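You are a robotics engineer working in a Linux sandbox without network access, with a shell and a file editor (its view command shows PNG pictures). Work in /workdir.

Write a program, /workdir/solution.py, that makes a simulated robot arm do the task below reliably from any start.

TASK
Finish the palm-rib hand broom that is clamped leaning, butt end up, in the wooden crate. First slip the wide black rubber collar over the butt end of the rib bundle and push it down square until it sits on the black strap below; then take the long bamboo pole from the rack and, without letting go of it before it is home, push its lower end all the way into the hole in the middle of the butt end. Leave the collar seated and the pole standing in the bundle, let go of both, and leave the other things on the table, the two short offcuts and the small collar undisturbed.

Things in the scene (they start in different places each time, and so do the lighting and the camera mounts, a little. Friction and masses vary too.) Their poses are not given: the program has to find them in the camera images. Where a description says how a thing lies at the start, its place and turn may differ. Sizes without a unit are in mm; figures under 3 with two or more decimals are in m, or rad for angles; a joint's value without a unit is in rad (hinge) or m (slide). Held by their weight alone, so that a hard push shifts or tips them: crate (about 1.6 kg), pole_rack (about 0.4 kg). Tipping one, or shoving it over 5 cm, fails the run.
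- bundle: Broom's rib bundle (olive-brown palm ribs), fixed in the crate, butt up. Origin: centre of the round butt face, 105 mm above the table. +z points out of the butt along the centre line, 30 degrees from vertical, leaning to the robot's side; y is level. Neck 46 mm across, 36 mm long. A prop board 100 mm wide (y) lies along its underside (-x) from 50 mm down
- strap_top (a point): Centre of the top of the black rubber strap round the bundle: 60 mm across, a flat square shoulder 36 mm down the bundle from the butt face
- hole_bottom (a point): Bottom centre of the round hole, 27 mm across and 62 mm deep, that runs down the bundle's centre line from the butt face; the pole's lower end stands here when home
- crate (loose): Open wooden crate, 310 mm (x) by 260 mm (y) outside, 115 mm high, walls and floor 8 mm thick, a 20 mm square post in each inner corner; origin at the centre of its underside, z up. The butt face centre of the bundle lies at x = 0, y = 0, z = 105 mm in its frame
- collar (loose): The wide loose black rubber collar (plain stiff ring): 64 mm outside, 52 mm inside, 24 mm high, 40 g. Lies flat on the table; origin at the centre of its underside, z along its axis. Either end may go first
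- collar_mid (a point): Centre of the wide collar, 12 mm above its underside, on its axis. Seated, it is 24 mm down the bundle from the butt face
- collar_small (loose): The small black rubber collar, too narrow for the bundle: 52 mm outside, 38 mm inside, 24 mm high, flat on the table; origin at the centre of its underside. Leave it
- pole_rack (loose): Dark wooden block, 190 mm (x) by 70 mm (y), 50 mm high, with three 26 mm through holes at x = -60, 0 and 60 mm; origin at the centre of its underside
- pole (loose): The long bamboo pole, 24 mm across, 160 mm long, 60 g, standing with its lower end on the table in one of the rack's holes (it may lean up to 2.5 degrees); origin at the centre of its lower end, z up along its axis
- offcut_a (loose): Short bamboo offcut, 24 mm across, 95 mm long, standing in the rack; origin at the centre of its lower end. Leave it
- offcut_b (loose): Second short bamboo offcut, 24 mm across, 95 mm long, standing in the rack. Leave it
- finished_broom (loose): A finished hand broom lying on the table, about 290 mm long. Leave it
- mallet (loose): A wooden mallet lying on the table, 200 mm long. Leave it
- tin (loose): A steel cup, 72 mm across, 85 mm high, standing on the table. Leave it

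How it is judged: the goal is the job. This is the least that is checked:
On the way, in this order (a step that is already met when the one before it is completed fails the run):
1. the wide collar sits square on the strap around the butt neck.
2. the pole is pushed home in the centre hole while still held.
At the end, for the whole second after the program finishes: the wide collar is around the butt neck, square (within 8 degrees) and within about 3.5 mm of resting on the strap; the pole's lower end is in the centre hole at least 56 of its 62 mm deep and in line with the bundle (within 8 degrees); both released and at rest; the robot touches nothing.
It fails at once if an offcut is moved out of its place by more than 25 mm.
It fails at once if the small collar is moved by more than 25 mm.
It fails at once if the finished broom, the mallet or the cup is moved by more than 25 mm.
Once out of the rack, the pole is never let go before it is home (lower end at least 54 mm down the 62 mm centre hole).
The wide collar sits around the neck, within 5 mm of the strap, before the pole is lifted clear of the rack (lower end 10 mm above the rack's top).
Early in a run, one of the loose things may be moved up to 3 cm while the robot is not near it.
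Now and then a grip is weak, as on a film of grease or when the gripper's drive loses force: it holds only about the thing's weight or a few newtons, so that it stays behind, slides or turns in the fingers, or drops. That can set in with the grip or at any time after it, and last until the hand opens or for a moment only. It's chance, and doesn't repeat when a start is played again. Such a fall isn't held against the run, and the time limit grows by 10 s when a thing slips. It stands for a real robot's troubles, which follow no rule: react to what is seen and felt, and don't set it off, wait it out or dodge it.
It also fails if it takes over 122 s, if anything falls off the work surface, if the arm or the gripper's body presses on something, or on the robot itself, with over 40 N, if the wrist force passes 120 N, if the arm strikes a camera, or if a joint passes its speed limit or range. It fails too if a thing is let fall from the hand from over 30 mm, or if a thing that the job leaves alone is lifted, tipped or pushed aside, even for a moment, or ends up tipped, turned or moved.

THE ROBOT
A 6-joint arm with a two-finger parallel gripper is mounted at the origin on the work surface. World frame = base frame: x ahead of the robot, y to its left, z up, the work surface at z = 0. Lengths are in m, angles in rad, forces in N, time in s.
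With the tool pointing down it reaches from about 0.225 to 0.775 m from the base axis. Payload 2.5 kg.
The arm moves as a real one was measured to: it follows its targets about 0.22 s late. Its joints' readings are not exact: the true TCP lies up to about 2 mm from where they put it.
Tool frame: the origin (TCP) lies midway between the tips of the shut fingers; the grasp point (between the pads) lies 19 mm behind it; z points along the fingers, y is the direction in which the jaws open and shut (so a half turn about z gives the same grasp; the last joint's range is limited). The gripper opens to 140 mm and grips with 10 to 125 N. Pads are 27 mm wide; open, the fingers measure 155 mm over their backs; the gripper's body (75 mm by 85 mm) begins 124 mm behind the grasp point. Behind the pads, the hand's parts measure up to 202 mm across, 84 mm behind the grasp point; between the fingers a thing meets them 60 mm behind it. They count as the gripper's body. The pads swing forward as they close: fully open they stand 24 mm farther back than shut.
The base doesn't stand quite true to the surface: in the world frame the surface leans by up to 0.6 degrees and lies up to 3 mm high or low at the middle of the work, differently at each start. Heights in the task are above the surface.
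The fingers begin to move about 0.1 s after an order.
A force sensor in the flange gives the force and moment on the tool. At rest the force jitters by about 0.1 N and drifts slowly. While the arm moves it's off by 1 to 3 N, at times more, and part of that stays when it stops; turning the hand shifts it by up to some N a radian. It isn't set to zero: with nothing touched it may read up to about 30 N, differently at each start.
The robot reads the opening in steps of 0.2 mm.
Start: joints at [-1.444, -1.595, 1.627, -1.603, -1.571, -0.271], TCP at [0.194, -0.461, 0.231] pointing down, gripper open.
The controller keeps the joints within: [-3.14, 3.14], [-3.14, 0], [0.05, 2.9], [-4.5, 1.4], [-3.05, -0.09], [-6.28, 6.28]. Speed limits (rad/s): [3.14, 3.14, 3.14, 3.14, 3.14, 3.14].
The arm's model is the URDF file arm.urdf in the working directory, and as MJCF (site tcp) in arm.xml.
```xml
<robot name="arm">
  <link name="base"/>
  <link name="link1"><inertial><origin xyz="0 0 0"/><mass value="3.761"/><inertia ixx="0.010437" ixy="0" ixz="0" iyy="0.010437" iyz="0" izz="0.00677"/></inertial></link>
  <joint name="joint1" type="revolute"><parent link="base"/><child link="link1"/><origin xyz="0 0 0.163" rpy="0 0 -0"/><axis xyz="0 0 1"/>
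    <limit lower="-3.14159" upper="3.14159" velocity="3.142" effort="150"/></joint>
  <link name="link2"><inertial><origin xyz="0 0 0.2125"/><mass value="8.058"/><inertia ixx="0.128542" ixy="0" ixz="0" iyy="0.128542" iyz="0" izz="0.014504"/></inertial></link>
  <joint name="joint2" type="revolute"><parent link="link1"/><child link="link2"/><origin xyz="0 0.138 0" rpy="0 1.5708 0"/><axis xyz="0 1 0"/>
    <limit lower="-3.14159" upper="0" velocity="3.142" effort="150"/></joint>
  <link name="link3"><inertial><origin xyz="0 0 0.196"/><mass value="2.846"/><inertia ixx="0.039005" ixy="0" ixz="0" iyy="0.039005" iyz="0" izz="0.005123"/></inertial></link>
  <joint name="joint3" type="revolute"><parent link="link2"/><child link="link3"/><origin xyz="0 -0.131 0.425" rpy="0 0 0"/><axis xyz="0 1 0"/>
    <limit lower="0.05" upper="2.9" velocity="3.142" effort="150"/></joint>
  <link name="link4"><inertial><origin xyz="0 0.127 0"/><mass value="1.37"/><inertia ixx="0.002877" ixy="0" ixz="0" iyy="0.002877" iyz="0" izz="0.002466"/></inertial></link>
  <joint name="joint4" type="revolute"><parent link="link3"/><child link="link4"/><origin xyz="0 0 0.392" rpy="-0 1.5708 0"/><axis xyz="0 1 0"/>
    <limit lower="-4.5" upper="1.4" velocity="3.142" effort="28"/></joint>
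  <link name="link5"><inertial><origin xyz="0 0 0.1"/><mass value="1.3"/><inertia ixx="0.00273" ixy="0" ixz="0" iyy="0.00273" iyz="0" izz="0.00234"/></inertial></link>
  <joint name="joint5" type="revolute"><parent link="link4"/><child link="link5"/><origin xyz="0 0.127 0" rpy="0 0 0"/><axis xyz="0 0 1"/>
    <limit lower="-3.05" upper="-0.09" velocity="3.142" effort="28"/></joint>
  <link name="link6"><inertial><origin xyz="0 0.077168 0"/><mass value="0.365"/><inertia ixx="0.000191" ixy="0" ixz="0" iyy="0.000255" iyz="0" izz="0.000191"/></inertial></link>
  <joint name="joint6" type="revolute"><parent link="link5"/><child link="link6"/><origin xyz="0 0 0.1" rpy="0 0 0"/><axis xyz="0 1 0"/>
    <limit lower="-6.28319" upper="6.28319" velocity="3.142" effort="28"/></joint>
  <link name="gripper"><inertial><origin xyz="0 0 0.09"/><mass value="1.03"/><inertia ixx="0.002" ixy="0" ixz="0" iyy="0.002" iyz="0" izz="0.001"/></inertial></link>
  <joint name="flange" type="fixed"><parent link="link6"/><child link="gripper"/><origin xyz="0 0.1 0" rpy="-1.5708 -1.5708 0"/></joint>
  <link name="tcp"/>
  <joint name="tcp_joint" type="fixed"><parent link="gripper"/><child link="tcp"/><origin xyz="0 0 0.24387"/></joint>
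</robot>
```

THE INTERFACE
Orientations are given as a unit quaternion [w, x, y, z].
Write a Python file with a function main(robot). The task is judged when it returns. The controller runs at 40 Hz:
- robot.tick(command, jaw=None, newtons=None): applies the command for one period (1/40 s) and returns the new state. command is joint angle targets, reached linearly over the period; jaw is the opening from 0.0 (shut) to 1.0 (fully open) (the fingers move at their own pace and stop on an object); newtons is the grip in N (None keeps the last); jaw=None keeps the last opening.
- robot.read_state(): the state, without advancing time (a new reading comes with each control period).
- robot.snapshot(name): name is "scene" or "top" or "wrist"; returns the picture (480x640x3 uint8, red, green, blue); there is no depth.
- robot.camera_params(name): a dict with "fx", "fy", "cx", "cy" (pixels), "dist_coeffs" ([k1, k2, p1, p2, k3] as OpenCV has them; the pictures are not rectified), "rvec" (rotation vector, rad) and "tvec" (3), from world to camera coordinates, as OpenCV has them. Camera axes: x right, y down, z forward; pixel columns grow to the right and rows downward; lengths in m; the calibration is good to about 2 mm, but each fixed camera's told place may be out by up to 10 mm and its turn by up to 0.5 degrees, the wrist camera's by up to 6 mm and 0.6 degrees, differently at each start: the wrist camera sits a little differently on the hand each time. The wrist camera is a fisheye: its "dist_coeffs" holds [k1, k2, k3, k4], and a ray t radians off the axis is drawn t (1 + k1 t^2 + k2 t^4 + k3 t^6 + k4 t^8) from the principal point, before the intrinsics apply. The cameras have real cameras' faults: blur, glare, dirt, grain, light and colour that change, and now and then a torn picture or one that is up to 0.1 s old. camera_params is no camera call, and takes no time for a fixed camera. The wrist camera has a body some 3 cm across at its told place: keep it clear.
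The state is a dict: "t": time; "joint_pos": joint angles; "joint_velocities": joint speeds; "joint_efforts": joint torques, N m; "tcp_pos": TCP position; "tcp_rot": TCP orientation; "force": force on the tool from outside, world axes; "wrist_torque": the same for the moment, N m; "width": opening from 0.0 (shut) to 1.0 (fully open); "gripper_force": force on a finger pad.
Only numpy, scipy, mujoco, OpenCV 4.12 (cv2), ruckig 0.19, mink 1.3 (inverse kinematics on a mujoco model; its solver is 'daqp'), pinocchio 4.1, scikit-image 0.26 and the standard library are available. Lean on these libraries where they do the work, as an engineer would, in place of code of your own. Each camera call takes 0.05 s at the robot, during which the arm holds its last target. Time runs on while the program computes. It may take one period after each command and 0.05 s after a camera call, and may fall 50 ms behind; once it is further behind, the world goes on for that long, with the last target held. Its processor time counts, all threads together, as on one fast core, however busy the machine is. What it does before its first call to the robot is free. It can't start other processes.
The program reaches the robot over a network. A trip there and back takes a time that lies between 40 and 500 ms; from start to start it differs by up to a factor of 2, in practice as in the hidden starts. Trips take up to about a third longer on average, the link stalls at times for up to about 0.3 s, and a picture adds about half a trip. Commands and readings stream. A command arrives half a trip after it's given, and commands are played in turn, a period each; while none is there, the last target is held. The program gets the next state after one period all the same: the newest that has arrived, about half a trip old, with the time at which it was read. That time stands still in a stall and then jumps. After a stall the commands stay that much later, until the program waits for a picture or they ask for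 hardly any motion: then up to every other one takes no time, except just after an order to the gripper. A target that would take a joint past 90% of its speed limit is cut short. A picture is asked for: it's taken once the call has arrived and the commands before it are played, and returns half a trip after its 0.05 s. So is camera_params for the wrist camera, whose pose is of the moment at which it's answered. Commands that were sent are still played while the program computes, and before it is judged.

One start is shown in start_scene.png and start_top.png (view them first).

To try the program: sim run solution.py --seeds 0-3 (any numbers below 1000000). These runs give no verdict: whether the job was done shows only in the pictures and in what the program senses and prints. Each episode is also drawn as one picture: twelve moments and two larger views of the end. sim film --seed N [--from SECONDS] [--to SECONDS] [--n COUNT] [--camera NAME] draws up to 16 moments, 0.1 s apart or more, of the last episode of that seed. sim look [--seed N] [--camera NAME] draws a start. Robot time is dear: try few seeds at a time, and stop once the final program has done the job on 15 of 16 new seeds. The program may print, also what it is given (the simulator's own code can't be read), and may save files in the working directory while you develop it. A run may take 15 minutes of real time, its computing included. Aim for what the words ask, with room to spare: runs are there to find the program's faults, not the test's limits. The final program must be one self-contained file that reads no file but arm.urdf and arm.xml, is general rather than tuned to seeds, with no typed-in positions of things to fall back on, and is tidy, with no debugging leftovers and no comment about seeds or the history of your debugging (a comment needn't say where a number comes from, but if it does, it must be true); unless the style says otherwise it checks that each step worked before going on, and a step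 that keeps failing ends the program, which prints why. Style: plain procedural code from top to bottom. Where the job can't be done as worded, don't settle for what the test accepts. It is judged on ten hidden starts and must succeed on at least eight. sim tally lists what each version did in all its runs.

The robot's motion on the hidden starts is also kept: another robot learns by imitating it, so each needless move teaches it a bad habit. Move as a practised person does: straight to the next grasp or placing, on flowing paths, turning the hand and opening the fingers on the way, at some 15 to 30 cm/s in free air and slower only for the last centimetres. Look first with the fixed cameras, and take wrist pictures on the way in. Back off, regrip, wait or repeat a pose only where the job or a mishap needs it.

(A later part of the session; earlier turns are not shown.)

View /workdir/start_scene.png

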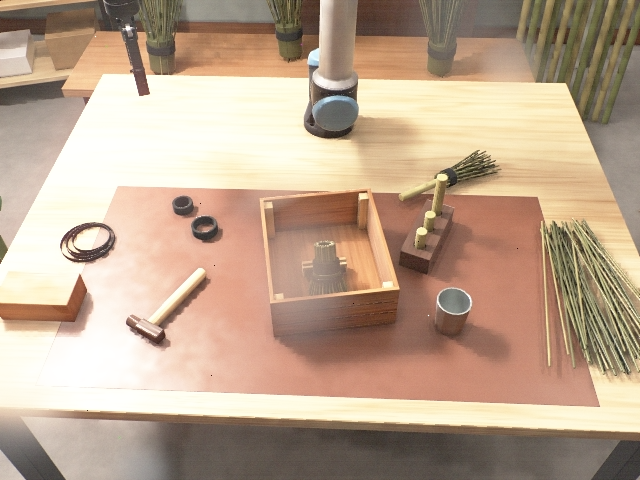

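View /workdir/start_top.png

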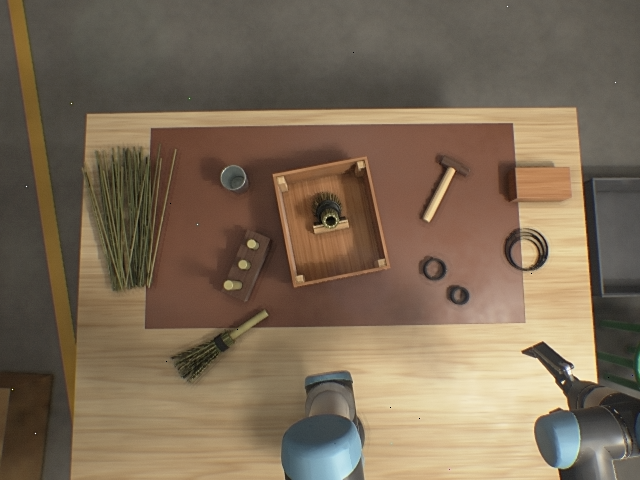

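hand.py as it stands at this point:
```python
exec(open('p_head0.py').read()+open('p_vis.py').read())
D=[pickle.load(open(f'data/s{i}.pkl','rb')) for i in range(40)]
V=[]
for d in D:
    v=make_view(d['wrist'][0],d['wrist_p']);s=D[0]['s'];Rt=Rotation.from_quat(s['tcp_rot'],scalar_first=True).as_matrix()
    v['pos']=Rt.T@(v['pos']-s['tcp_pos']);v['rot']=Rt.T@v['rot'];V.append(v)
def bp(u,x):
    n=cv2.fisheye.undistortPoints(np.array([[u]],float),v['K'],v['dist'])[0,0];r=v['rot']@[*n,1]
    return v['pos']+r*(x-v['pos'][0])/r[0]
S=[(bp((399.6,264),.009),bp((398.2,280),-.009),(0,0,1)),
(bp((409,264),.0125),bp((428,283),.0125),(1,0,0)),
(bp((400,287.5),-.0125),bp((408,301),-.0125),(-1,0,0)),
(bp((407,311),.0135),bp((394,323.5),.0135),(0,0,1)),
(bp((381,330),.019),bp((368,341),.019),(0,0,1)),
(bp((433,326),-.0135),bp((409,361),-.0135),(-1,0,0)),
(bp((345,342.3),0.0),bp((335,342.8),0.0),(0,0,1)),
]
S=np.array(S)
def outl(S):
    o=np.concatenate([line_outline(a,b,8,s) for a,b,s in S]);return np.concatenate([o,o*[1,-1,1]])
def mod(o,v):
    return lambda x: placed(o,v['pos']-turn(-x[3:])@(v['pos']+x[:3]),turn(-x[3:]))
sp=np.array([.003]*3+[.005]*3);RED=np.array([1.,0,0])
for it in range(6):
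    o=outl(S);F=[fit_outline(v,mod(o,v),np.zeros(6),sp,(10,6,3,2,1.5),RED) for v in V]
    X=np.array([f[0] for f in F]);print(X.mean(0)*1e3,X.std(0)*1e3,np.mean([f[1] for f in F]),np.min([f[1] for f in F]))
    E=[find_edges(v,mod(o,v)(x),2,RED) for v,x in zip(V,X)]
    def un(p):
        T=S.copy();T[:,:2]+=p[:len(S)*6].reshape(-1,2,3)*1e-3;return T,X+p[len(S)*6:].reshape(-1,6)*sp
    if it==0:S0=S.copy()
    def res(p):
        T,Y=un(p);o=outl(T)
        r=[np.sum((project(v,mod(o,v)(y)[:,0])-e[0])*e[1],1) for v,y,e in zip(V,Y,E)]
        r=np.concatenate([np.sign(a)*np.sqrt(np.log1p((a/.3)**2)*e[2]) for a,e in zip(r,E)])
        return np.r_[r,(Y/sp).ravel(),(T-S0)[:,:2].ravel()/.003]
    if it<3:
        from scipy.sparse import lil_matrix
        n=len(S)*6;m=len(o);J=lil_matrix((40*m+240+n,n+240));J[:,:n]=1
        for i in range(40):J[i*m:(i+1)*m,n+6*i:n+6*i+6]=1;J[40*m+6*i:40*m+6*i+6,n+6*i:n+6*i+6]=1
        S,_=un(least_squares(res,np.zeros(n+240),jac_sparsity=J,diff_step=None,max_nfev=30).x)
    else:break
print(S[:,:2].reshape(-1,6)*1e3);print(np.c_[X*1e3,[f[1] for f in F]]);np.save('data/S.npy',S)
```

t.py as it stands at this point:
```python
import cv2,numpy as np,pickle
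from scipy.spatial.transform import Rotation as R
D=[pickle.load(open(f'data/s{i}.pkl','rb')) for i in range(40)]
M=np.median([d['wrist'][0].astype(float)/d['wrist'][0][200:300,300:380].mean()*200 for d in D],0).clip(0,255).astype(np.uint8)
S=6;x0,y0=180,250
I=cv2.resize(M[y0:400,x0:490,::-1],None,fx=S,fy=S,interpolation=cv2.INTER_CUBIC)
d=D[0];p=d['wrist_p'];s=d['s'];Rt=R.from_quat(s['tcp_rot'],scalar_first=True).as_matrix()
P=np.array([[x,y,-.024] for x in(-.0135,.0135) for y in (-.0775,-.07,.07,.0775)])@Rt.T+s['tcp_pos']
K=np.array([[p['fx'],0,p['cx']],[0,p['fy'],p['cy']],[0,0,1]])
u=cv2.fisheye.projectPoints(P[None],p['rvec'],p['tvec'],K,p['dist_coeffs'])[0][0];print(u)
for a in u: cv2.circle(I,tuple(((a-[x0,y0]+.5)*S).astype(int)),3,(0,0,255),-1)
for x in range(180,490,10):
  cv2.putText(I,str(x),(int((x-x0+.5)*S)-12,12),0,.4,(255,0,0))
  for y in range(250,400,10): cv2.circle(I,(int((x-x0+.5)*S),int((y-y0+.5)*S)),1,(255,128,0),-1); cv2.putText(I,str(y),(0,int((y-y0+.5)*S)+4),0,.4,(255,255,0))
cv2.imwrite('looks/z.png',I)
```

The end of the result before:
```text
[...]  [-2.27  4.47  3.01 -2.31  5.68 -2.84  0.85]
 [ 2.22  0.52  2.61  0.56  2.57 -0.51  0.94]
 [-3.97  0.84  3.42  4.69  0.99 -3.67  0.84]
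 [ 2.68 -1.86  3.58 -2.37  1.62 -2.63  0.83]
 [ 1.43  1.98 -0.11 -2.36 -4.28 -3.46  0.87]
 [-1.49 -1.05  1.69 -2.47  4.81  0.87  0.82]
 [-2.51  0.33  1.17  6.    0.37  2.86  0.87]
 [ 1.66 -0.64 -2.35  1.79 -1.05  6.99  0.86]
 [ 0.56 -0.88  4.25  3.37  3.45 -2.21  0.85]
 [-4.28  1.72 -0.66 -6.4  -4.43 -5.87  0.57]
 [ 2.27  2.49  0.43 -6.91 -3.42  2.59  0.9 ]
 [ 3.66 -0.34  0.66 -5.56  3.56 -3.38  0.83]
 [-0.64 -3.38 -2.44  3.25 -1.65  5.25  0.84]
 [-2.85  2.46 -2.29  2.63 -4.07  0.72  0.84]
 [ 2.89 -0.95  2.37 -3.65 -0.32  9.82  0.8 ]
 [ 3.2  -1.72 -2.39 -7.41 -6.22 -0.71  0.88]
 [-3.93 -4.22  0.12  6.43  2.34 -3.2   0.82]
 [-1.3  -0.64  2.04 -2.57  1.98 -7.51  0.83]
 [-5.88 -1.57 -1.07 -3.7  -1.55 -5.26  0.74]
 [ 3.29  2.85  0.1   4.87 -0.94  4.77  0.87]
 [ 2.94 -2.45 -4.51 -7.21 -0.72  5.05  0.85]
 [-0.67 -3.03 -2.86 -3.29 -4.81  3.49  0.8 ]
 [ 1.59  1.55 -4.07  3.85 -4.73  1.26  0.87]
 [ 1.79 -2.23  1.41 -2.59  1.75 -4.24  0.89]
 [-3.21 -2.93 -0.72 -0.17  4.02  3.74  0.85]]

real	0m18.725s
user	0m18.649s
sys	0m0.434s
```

```bash
cd /workdir; python - <<'E'
s=open('hand.py').read()
s=s[:s.index('for it in range(6)')]+'''
S0=S.copy();tt=unit(S[:,1]-S[:,0]);ray=unit(S[:,:2].mean(1)-v['pos']);nn=unit(np.cross(tt,ray))
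def seg(p):
    p=p.reshape(-1,3);T=S0.copy();T[:,0]+=nn*p[:,:1]+ray*p[:,2:];T[:,1]+=nn*p[:,1:2]+ray*p[:,2:];return T
p=np.zeros(len(S)*3);n=len(p);ps=np.tile([.002,.002,.003],len(S))
for it in range(7):
    S=seg(p);o=outl(S);F=[fit_outline(v,mod(o,v),np.zeros(6),sp,(12,8,5,3,2,1.5),RED) for v in V]
    X=np.array([f[0] for f in F]);print(X.mean(0)*1e3,X.std(0)*1e3,np.mean([f[1] for f in F]),np.min([f[1] for f in F]))
    H=np.diag(np.r_[1/ps**2,np.tile(1/sp**2,40)]);g=np.r_[p/ps**2,(X/sp**2).ravel()];RR=[]
    for i,(v,x) in enumerate(zip(V,X)):
        e=find_edges(v,mod(o,v)(x),2,RED);f=lambda z:np.sum((project(v,mod(outl(seg(z[:n])),v)(z[n:])[:,0])-e[0])*e[1],1)
        z=np.r_[p,x];r=f(z);J=approx_fprime(z,f,1e-6);w=e[2]/(1+(r/.4)**2)/.6**2;k=np.r_[:n,n+6*i:n+6*i+6];RR.append(r)
        H[np.ix_(k,k)]+=J.T*w@J;g[k]+=J.T@(w*r)
    p=p-np.linalg.solve(H,g)[:n]
RR=np.array(RR).reshape(40,-1,8);print(np.median(RR,(0,2)),np.median(abs(RR),(0,2)))
print(S[:,:2].reshape(-1,6)*1e3);print(np.sort(np.linalg.norm(X[:,:3],axis=1))*1e3,np.sort(np.linalg.norm(X[:,3:],axis=1))*57.3);np.save('data/S.npy',S)
'''
open('hand.py','w').write(s)
E
python hand.py
```

```text
[ 0.4  -1.15 -1.41 -3.39 -0.96 -0.6 ] [2.62 2.07 2.41 2.88 2.73 3.32] 0.7222035622932402 0.626354286415043
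[ 0.15 -0.61 -0.08 -1.04 -0.54  0.46] [2.64 2.24 2.44 3.71 2.59 3.66] 0.8497363422905533 0.7731088396214608
[ 0.09 -0.52 -0.08 -0.67 -0.16  0.64] [2.62 2.26 2.45 3.72 2.61 3.65] 0.8584204733478815 0.7914043347661367
[ 0.07 -0.48 -0.08 -0.54 -0.06  0.69] [2.62 2.26 2.45 3.71 2.64 3.65] 0.8610128018120313 0.7932421268712088
[ 0.07 -0.46 -0.08 -0.47 -0.04  0.69] [2.62 2.27 2.46 3.69 2.65 3.66] 0.8618960980917393 0.7946521511556858
[ 0.06 -0.46 -0.08 -0.42  0.01  0.67] [2.62 2.27 2.46 3.69 2.64 3.66] 0.8621648855207734 0.7943400488956109
[ 0.05 -0.45 -0.08 -0.41  0.02  0.66] [2.63 2.27 2.46 3.69 2.64 3.65] 0.8624823433358746 0.7938904435218976
[ 0.   -0.05  0.04  0.01 -0.02 -0.02  0.05  0.01 -0.12  0.05  0.   -0.02 -0.19  0.04] [0.07 0.1  0.09 0.05 0.1  0.1  0.27 0.12 0.24 0.14 0.13 0.07 1.5  0.25]
[[  10.05   69.01  -29.77   -7.95   69.65  -27.98]
 [  10.64   79.33  -33.09   10.61   79.7   -79.75]
 [ -10.19   68.64  -41.65   -9.97   68.4   -70.61]
 [  11.37   48.79 -120.62   11.17   38.67 -132.26]
 [  16.     28.55 -143.84   15.87   22.09 -151.28]
 [ -13.33   77.52 -104.56  -13.46   49.53 -137.49]
 [   5.52   13.02 -139.12    5.67    7.69 -139.41]]
[2.15 2.17 2.18 2.26 2.48 2.55 2.63 3.03 3.16 3.22 3.28 3.29 3.33 3.48 3.54 3.7  3.94 4.13 4.16 4.17 4.17 4.19 4.21 4.22 4.25 4.49 4.51 4.56 4.61 4.74 4.87 4.92 5.49
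 5.59 5.61 5.61 5.82 6.43 6.44 6.53] [0.11 0.19 0.19 0.23 0.24 0.24 0.25 0.25 0.25 0.25 0.26 0.27 0.28 0.29 0.3  0.3  0.31 0.31 0.31 0.32 0.32 0.35 0.35 0.35 0.36 0.36 0.36 0.36 0.36 0.37 0.38 0.39 0.39
 0.4  0.4  0.42 0.44 0.47 0.49 0.54]
```

```bash
cd /workdir; sed -i '/345,342.3/d' hand.py; python hand.py | tail -11 | head -7
cat > p_find.py <<'E'

# ---------------------------------------------------------------- searching plans

def edge_field(image, tint, blur):
    """Edge directions, toward the lighter side; of length 1 on clear edges and 0 on plain ground."""
    grey = cv2.GaussianBlur(image @ tint.astype(np.float32), (0, 0), blur)
    dx, dy = (cv2.Sobel(grey, cv2.CV_32F, 1 - k, k, scale=0.125) for k in (0, 1))
    size = np.sqrt(dx * dx + dy * dy + (0.03 * (np.abs(grey) + 20)) ** 2)
    return np.stack([dx / size, dy / size])


def shifted(score, offset, step):
    """score as read at offset from each cell."""
    move = np.float32([[1, 0, -round(offset[0] / step)], [0, 1, -round(offset[1] / step)]])
    return cv2.warpAffine(score, move, score.shape, flags=cv2.INTER_NEAREST)


def circle_score(field, radius, step):
    """For each cell, how well the edges point outward on a circle around it (-1 to 1)."""
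    span = np.arange(-int(radius / step) - 2, int(radius / step) + 3)
    grid = np.stack(np.meshgrid(span, span)).astype(np.float32)
    distance = np.hypot(*grid)
    ring = np.clip(1 - np.abs(distance - radius / step), 0, 1)
    return sum(cv2.filter2D(f, -1, g / np.maximum(distance, 1) * ring / ring.sum()) for f, g in zip(field, grid))


def search_crate(view, centre, half, yaws):
    """The crate's place, yaw and score, from the rectangle of its rim."""
    step, best = 0.004, (None, None, -1)
    for yaw in yaws:
        axes = turn(yaw * UP)
        dx, dy = np.abs(edge_field(plan(view, centre + CRATE_HEIGHT * UP, half + 0.16, step, axes), GREY, 0.7))
        score = 0
        for k, edges in enumerate((dx - dy, dy - dx)):
            length = round(2 * CRATE_HALF[1 - k] / step) | 1
            side = cv2.blur(edges, (length, 1) if k else (1, length)).clip(0)
            for outward in (np.eye(2)[k], -np.eye(2)[k]):
                score = score + np.sqrt(shifted(side, outward * CRATE_HALF[k], step)
                                        + shifted(side, outward * (CRATE_HALF[k] - CRATE_WALL), step)) / 4
        pos, value = plan_peak(score, centre, step, axes)
        if value > best[2]:
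            best = (pos, yaw, value)
    return best


def collar_scores(view, centre, half, step):
    """Score plans for the wide and the small collar lying flat at the height of centre."""
    low, high = (edge_field(plan(view, centre + z * UP, half, step), RED, 1.0) for z in (0, COLLAR_HEIGHT))
    span = (np.arange(low.shape[1]) - low.shape[1] // 2) * step
    away = np.stack(np.meshgrid(*(span + c for c in (centre - view["pos"])[:2]))).astype(np.float32)
    # A dark thing's silhouette is its top edge where it faces away from the camera, else its bottom edge.
    field = high * (np.sum(high * away, axis=0) > 0) + low * (np.sum(low * away, axis=0) <= 0)
    return [np.sqrt(circle_score(field, outer, step).clip(0) * (-circle_score(field, inner, step)).clip(0))
            for outer, inner in (COLLAR_RADII, SMALL_COLLAR_RADII)]


def bamboo_score(view, centre, half, step):
    """Score plan for the pale round top of a bamboo stick at the height of centre."""
    field = edge_field(plan(view, centre, half, step), BAMBOO, 0.8)
    return (-circle_score(field, POLE_RADIUS, step)).clip(0)


def rack_scores(view, centre, half, step):
    """Score plans for the pole's top with the two offcuts in a row with it, one per entry of RACK_LAYOUTS."""
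    pole = bamboo_score(view, centre + POLE_LENGTH * UP, half, step)
    offcut = loosened(bamboo_score(view, centre + OFFCUT_LENGTH * UP, half, step), 0.007, step)
    return [pole * shifted(offcut, a * RACK_PITCH * heading(yaw), step)
            * shifted(offcut, b * RACK_PITCH * heading(yaw), step) for yaw, a, b in RACK_LAYOUTS]


def loosened(score, slack, step):
    """The best score within slack of each cell."""
    return cv2.dilate(score, np.ones((2 * round(slack / step) + 1,) * 2, np.uint8))
E
cat >> p_head0.py <<'E'
UP=np.array([0,0,1.]);RED=np.array([1.,0,0]);BAMBOO=np.array([-.5,1.5,0])
CRATE_HALF=(.155,.13);CRATE_HEIGHT=.115;CRATE_WALL=.008;COLLAR_HEIGHT=.024;COLLAR_RADII=(.032,.026);SMALL_COLLAR_RADII=(.026,.019)
POLE_RADIUS=.012;POLE_LENGTH=.16;OFFCUT_LENGTH=.095;RACK_PITCH=.06
RACK_LAYOUTS=[(y,a,b) for y in np.radians(np.arange(-90,90,5)) for a,b in ((1,2),(-1,1),(-2,-1))]
E
cat > t.py <<'E'
exec(open('p_head0.py').read()+open('p_vis.py').read()+open('p_find.py').read())
cv2.setNumThreads(1)
C=np.array([.5,0,0]);out=[]
for i in range(40):
    d=pickle.load(open(f'data/s{i}.pkl','rb'));t=make_view(d['top'][0],d['top_p']);s=make_view(d['scene'][0],d['scene_p'])
    t0=time.time()
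    p,y,v=search_crate(t,C,.35,np.radians(np.arange(-40,41,2.5)))
    p2,y2,v2=search_crate(s,p,.04,y+np.radians([-2,0,2]))
    t1=time.time()
    s['pos']+=p-p2
    a=collar_scores(t,C,.55,.0025);b=collar_scores(s,C,.55,.0025)
    w=[x+.5*loosened(z,.012,.0025) for x,z in zip(a,b)]
    (cw,vw),(cs,vs)=[plan_peak(x,C,.0025) for x in w]
    def second(m,c,st,r=.03):
        m=m.copy();cv2.circle(m,tuple(np.round((c-C)[:2]/st+len(m)//2).astype(int)),int(r/st),0,-1);return m.max()
    t2=time.time()
    r=[x*loosened(z,.015,.004) for x,z in zip(rack_scores(t,C,.55,.004),rack_scores(s,C,.55,.004))]
    k=np.argmax([x.max() for x in r]);pp,vp=plan_peak(r[k],C,.004);t3=time.time()
    print(i,p[:2],np.array([y*57.3,v,v2]),(p-p2)[:2]*1e3,cw[:2],np.array([vw,second(w[0],cw,.0025),a[0].max(),second(a[0],cw,.0025),vs,second(w[1],cs,.0025)]),pp[:2],np.array([vp,second(np.max(r,0),pp,.004)]),np.diff([t0,t1,t2,t3]))
    im=d['top'][0][:,:,::-1].copy()
    for q,c in((p+.105*UP,(0,0,255)),(cw+.012*UP,(0,255,0)),(cs+.012*UP,(255,255,0)),(pp+.16*UP,(255,0,255))):cv2.circle(im,tuple(project(t,q)[0].round().astype(int)),3,c,-1)
    out.append(im[120:350,130:520])
cv2.imwrite('looks/m.png',np.vstack([np.hstack(out[i:i+5]) for i in range(0,40,5)]))
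E
python t.py
```

View /workdir/looks/m.png

```text
[ 0.08 -0.56 -0.14 -0.57  0.02  0.36] [2.59 2.24 2.44 3.71 2.69 3.68] 0.8739952245924927 0.7958610001026732
[ 0.01 -0.06  0.04  0.01 -0.02 -0.02  0.02 -0.12  0.07  0.01 -0.02 -0.15] [0.07 0.11 0.1  0.04 0.07 0.09 0.12 0.25 0.17 0.13 0.06 1.5 ]
[[  10.42   68.69  -30.74   -7.58   69.33  -28.94]
 [  10.82   79.13  -33.58   10.79   79.5   -80.24]
 [  -9.9    68.42  -42.24   -9.68   68.18  -71.2 ]
 [  11.9    48.49 -121.4    11.71   38.37 -133.05]
 [  16.53   28.39 -144.49   16.4    21.93 -151.94]
0 [0.58 0.08] [-12.5    1.21   1.21] [24.33 -0.44] [ 0.58 -0.36] [0.43 0.41 0.42 0.29 0.52 0.43] [0.54 0.44] [0.31 0.17] [0.13 0.11 0.09]
1 [ 0.55 -0.06] [10.    1.21  1.21] [-23.17  16.22] [ 0.35 -0.22] [0.62 0.47 0.5  0.33 0.63 0.63] [0.51 0.26] [0.83 0.63] [0.08 0.1  0.08]
2 [0.55 0.  ] [-10.     1.24   1.27] [ 2.85 -8.48] [ 0.57 -0.  ] [0.44 0.43 0.43 0.43 0.56 0.53] [0.51 0.26] [0.67 0.28] [0.09 0.1  0.07]
3 [0.52 0.01] [2.5  1.27 1.27] [-11.99  -0.52] [0.55 0.01] [0.47 0.39 0.39 0.39 0.5  0.47] [0.53 0.28] [0.66 0.36] [0.09 0.1  0.07]
4 [ 0.63 -0.12] [7.5  1.22 1.22] [6.89 8.98] [ 0.33 -0.27] [0.51 0.37 0.51 0.31 0.49 0.46] [0.55 0.4 ] [0.61 0.21] [0.09 0.11 0.07]
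5 [0.62 0.12] [-5.    1.15  1.14] [-3.98  0.35] [ 0.48 -0.25] [0.67 0.45 0.67 0.37 0.57 0.54] [0.49 0.35] [0.36 0.3 ] [0.1  0.11 0.07]
6 [0.67 0.05] [-5.    1.16  1.2 ] [-12.19  -3.37] [ 0.48 -0.38] [0.54 0.49 0.54 0.38 0.45 0.43] [0.46 0.27] [0.32 0.18] [0.09 0.11 0.07]
7 [ 0.6  -0.06] [-5.    1.23  1.2 ] [11.42 -5.43] [ 0.59 -0.25] [0.61 0.42 0.53 0.35 0.54 0.48] [0.47 0.23] [0.63 0.38] [0.09 0.11 0.07]
8 [0.56 0.06] [7.5  1.23 1.24] [-20.35   1.36] [0.58 0.06] [0.5  0.38 0.35 0.33 0.53 0.47] [0.48 0.32] [0.63 0.41] [0.1  0.11 0.07]
9 [ 0.59 -0.  ] [2.5  1.17 1.26] [16.16 -3.3 ] [ 0.51 -0.28] [0.5  0.38 0.5  0.32 0.5  0.48] [0.49 0.41] [0.61 0.15] [0.08 0.1  0.07]
10 [0.6  0.06] [-7.5   1.22  1.21] [-4.49 -3.44] [0.63 0.06] [0.46 0.44 0.44 0.44 0.6  0.48] [0.54 0.36] [0.63 0.24] [0.09 0.11 0.07]
11 [ 0.63 -0.03] [-10.     1.19   1.24] [-6.49  9.27] [ 0.48 -0.2 ] [0.58 0.42 0.47 0.32 0.45 0.44] [0.57 0.19] [0.73 0.35] [0.09 0.11 0.07]
12 [0.52 0.13] [-7.5   1.15  1.15] [-11.38   5.53] [ 0.5 -0.3] [0.51 0.45 0.51 0.39 0.51 0.46] [0.44 0.37] [0.71 0.27] [0.08 0.11 0.07]
13 [0.64 0.14] [-5.    1.18  1.22] [0. 0.] [ 0.56 -0.2 ] [0.72 0.39 0.72 0.33 0.66 0.59] [0.43 0.42] [0.37 0.25] [0.09 0.11 0.07]
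14 [0.66 0.11] [7.5  1.19 1.18] [-5.53 11.38] [ 0.57 -0.24] [0.7  0.43 0.7  0.37 0.53 0.51] [0.37 0.42] [0.66 0.48] [0.09 0.11 0.07]
15 [0.54 0.07] [-10.     1.17   1.22] [-7.88  1.39] [ 0.57 -0.23] [0.7  0.36 0.7  0.35 0.58 0.49] [0.55 0.34] [0.79 0.36] [0.08 0.11 0.07]
16 [ 0.67 -0.11] [-5.    1.14  1.18] [-21.02 -18.93] [ 0.43 -0.28] [0.55 0.5  0.55 0.45 0.59 0.51] [0.5  0.26] [0.79 0.43] [0.1  0.1  0.07]
17 [ 0.54 -0.09] [-2.5   1.22  1.2 ] [-19.81   4.87] [ 0.43 -0.28] [0.51 0.44 0.51 0.36 0.53 0.51] [0.63 0.29] [0.45 0.29] [0.09 0.11 0.07]
18 [0.67 0.03] [-10.     1.23   1.26] [-11.12   6.02] [ 0.54 -0.4 ] [0.51 0.4  0.51 0.36 0.55 0.52] [0.52 0.35] [0.75 0.33] [0.09 0.11 0.07]
19 [ 0.55 -0.07] [-10.     1.25   1.26] [13.21  5.79] [ 0.57 -0.08] [0.48 0.44 0.44 0.44 0.58 0.57] [0.56 0.35] [0.47 0.31] [0.1  0.11 0.07]
20 [ 0.58 -0.05] [0.   1.19 1.26] [-8. -8.] [ 0.55 -0.33] [0.56 0.48 0.56 0.32 0.53 0.49] [0.67 0.24] [0.69 0.28] [0.1  0.11 0.08]
21 [ 0.68 -0.04] [-10.     1.22   1.22] [13.21  5.79] [ 0.56 -0.28] [0.66 0.45 0.66 0.36 0.64 0.54] [0.37 0.27] [0.13 0.12] [0.1  0.11 0.07]
22 [ 0.61 -0.1 ] [2.5  1.18 1.21] [ 4.35 -7.82] [ 0.35 -0.33] [0.52 0.44 0.52 0.35 0.59 0.47] [0.6  0.38] [0.63 0.29] [0.1  0.11 0.07]
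23 [0.61 0.12] [-10.     1.2    1.23] [ 3.24 -4.63] [ 0.47 -0.33] [0.59 0.45 0.59 0.32 0.54 0.52] [0.5  0.38] [0.33 0.17] [0.1  0.11 0.07]
24 [0.55 0.08] [0.   1.21 1.24] [-12.   4.] [0.58 0.08] [0.47 0.45 0.45 0.45 0.53 0.49] [0.56 0.42] [0.53 0.19] [0.09 0.11 0.07]
25 [ 0.58 -0.02] [0.   1.17 1.2 ] [-4.  4.] [ 0.56 -0.26] [0.57 0.53 0.57 0.46 0.59 0.52] [0.5  0.39] [0.75 0.15] [0.08 0.11 0.08]
26 [ 0.61 -0.01] [5.   1.23 1.27] [-23.56  -6.08] [ 0.5  -0.26] [0.54 0.51 0.54 0.39 0.58 0.54] [0.58 0.25] [0.69 0.36] [0.1  0.11 0.07]
27 [0.68 0.08] [-5.    1.23  1.2 ] [-4.68 -7.62] [0.75 0.06] [0.36 0.36 0.32 0.32 0.51 0.51] [0.5  0.36] [0.57 0.34] [0.1  0.11 0.07]
28 [ 0.62 -0.02] [-10.     1.24   1.23] [-5.33 -7.18] [ 0.65 -0.08] [0.41 0.4  0.33 0.33 0.57 0.49] [0.51 0.33] [0.57 0.23] [0.11 0.11 0.07]
29 [ 0.6 -0.1] [-5.    1.25  1.22] [-11.61   5.03] [ 0.52 -0.4 ] [0.5  0.42 0.5  0.36 0.48 0.47] [0.44 0.31] [0.65 0.28] [0.1  0.11 0.07]
30 [ 0.64 -0.08] [2.5  1.19 1.2 ] [-19.46 -12.86] [ 0.67 -0.09] [0.44 0.44 0.44 0.44 0.53 0.53] [0.44 0.32] [0.63 0.13] [0.1  0.11 0.07]
31 [ 0.66 -0.02] [0.   1.21 1.24] [16.  0.] [ 0.56 -0.42] [0.47 0.42 0.47 0.32 0.56 0.53] [0.36 0.28] [0.67 0.44] [0.09 0.1  0.07]
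32 [ 0.68 -0.04] [-5.    1.21  1.24] [ 9.02 11.26] [ 0.56 -0.22] [0.7  0.4  0.66 0.33 0.55 0.49] [0.57 0.36] [0.75 0.36] [0.09 0.1  0.07]
33 [ 0.55 -0.02] [-7.5   1.2   1.24] [-3.98  0.38] [ 0.49 -0.29] [0.66 0.54 0.66 0.46 0.58 0.57] [0.52 0.28] [0.75 0.48] [0.09 0.1  0.07]
34 [ 0.53 -0.03] [2.5  1.24 1.24] [-3.36 -8.29] [ 0.43 -0.23] [0.5  0.47 0.5  0.36 0.61 0.59] [0.49 0.24] [0.65 0.4 ] [0.09 0.1  0.07]
35 [0.62 0.04] [10.    1.24  1.24] [-1.39  7.88] [ 0.65 -0.15] [0.74 0.46 0.67 0.39 0.54 0.53] [0.66 0.29] [0.5  0.35] [0.08 0.1  0.07]
36 [ 0.52 -0.13] [-2.5   1.21  1.23] [ -4.87 -19.81] [ 0.57 -0.34] [0.58 0.36 0.57 0.33 0.56 0.56] [0.52 0.22] [0.67 0.21] [0.09 0.1  0.07]
37 [ 0.59 -0.08] [5.   1.2  1.22] [-7.57 -8.41] [ 0.64 -0.09] [0.52 0.44 0.44 0.44 0.61 0.49] [0.42 0.29] [0.56 0.21] [0.09 0.1  0.07]
38 [ 0.63 -0.13] [2.5  1.22 1.19] [19.11 20.85] [ 0.66 -0.14] [0.44 0.38 0.36 0.36 0.53 0.5 ] [0.51 0.28] [0.8  0.23] [0.09 0.1  0.07]
39 [0.56 0.05] [-5.    1.19  1.24] [-20.27  -2.24] [ 0.48 -0.39] [0.61 0.34 0.61 0.27 0.56 0.56] [0.54 0.36] [0.69 0.29] [0.09 0.11 0.07]
```

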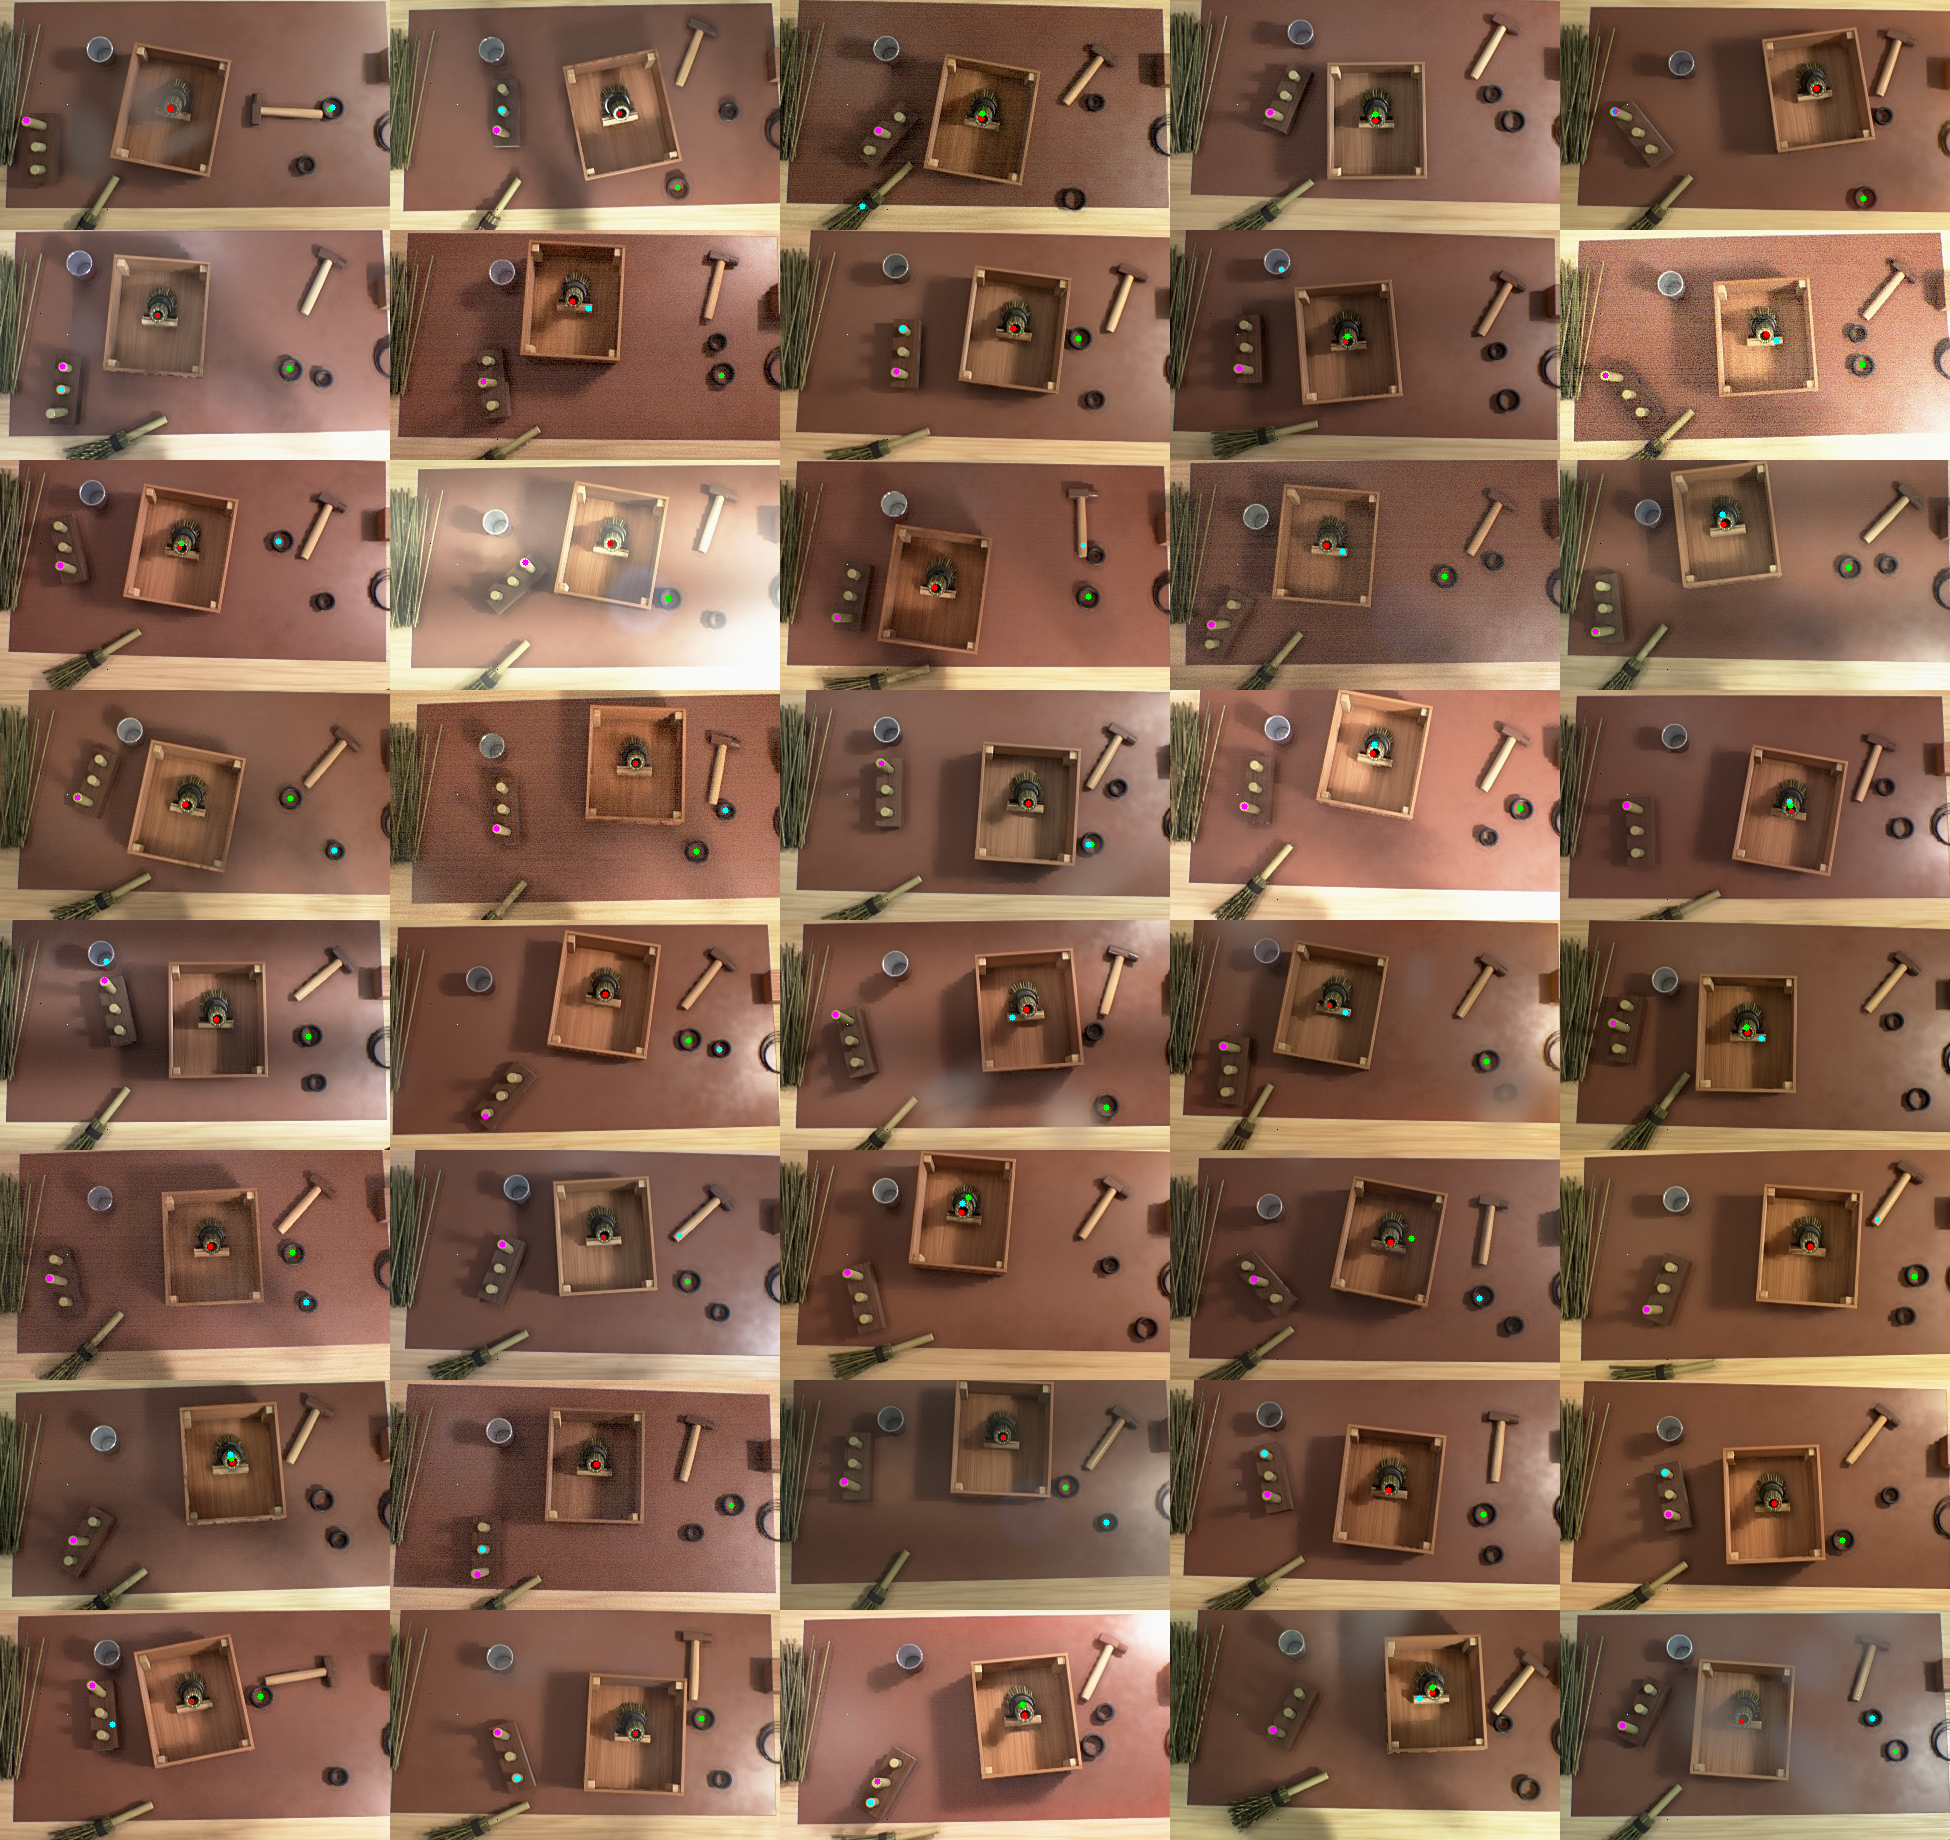

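```bash
cd /workdir; cat > t2.py <<'E'
exec(open('p_head0.py').read()+open('p_vis.py').read()+open('p_find.py').read())
rows=[]
for i,c in ((0,(.52,-.33)),(2,(.4,-.27)),(11,(.46,-.25)),(23,(.43,-.35)),(31,(.52,-.37)),(27,(.45,-.42)),(5,(.42,.37)),(21,(.42,.25))):
    d=pickle.load(open(f'data/s{i}.pkl','rb'));r=[]
    for n in('top','scene'):
        t=make_view(d[n][0],d[n+'_p']);P=plan(t,np.array([*c,.02 if c[1]<0 else .1]),.14,.00125);L=np.log(P.clip(0)+15)
        g=lambda x:np.dstack([x.clip(0,255)]*3)
        r+=[P[:,:,::-1],g(P[:,:,0]*1.3),g(100+300*(L[:,:,0]-L[:,:,1])),g(100+300*(L[:,:,1]-L[:,:,2]))]
    rows.append(np.hstack(r))
cv2.imwrite('looks/z.png',np.vstack(rows))
E
python t2.py
```

View /workdir/looks/z.png

```text
[ WARN:0@0.654] global loadsave.cpp:1063 imwrite_ Unsupported depth image for selected encoder is fallbacked to CV_8U.
```

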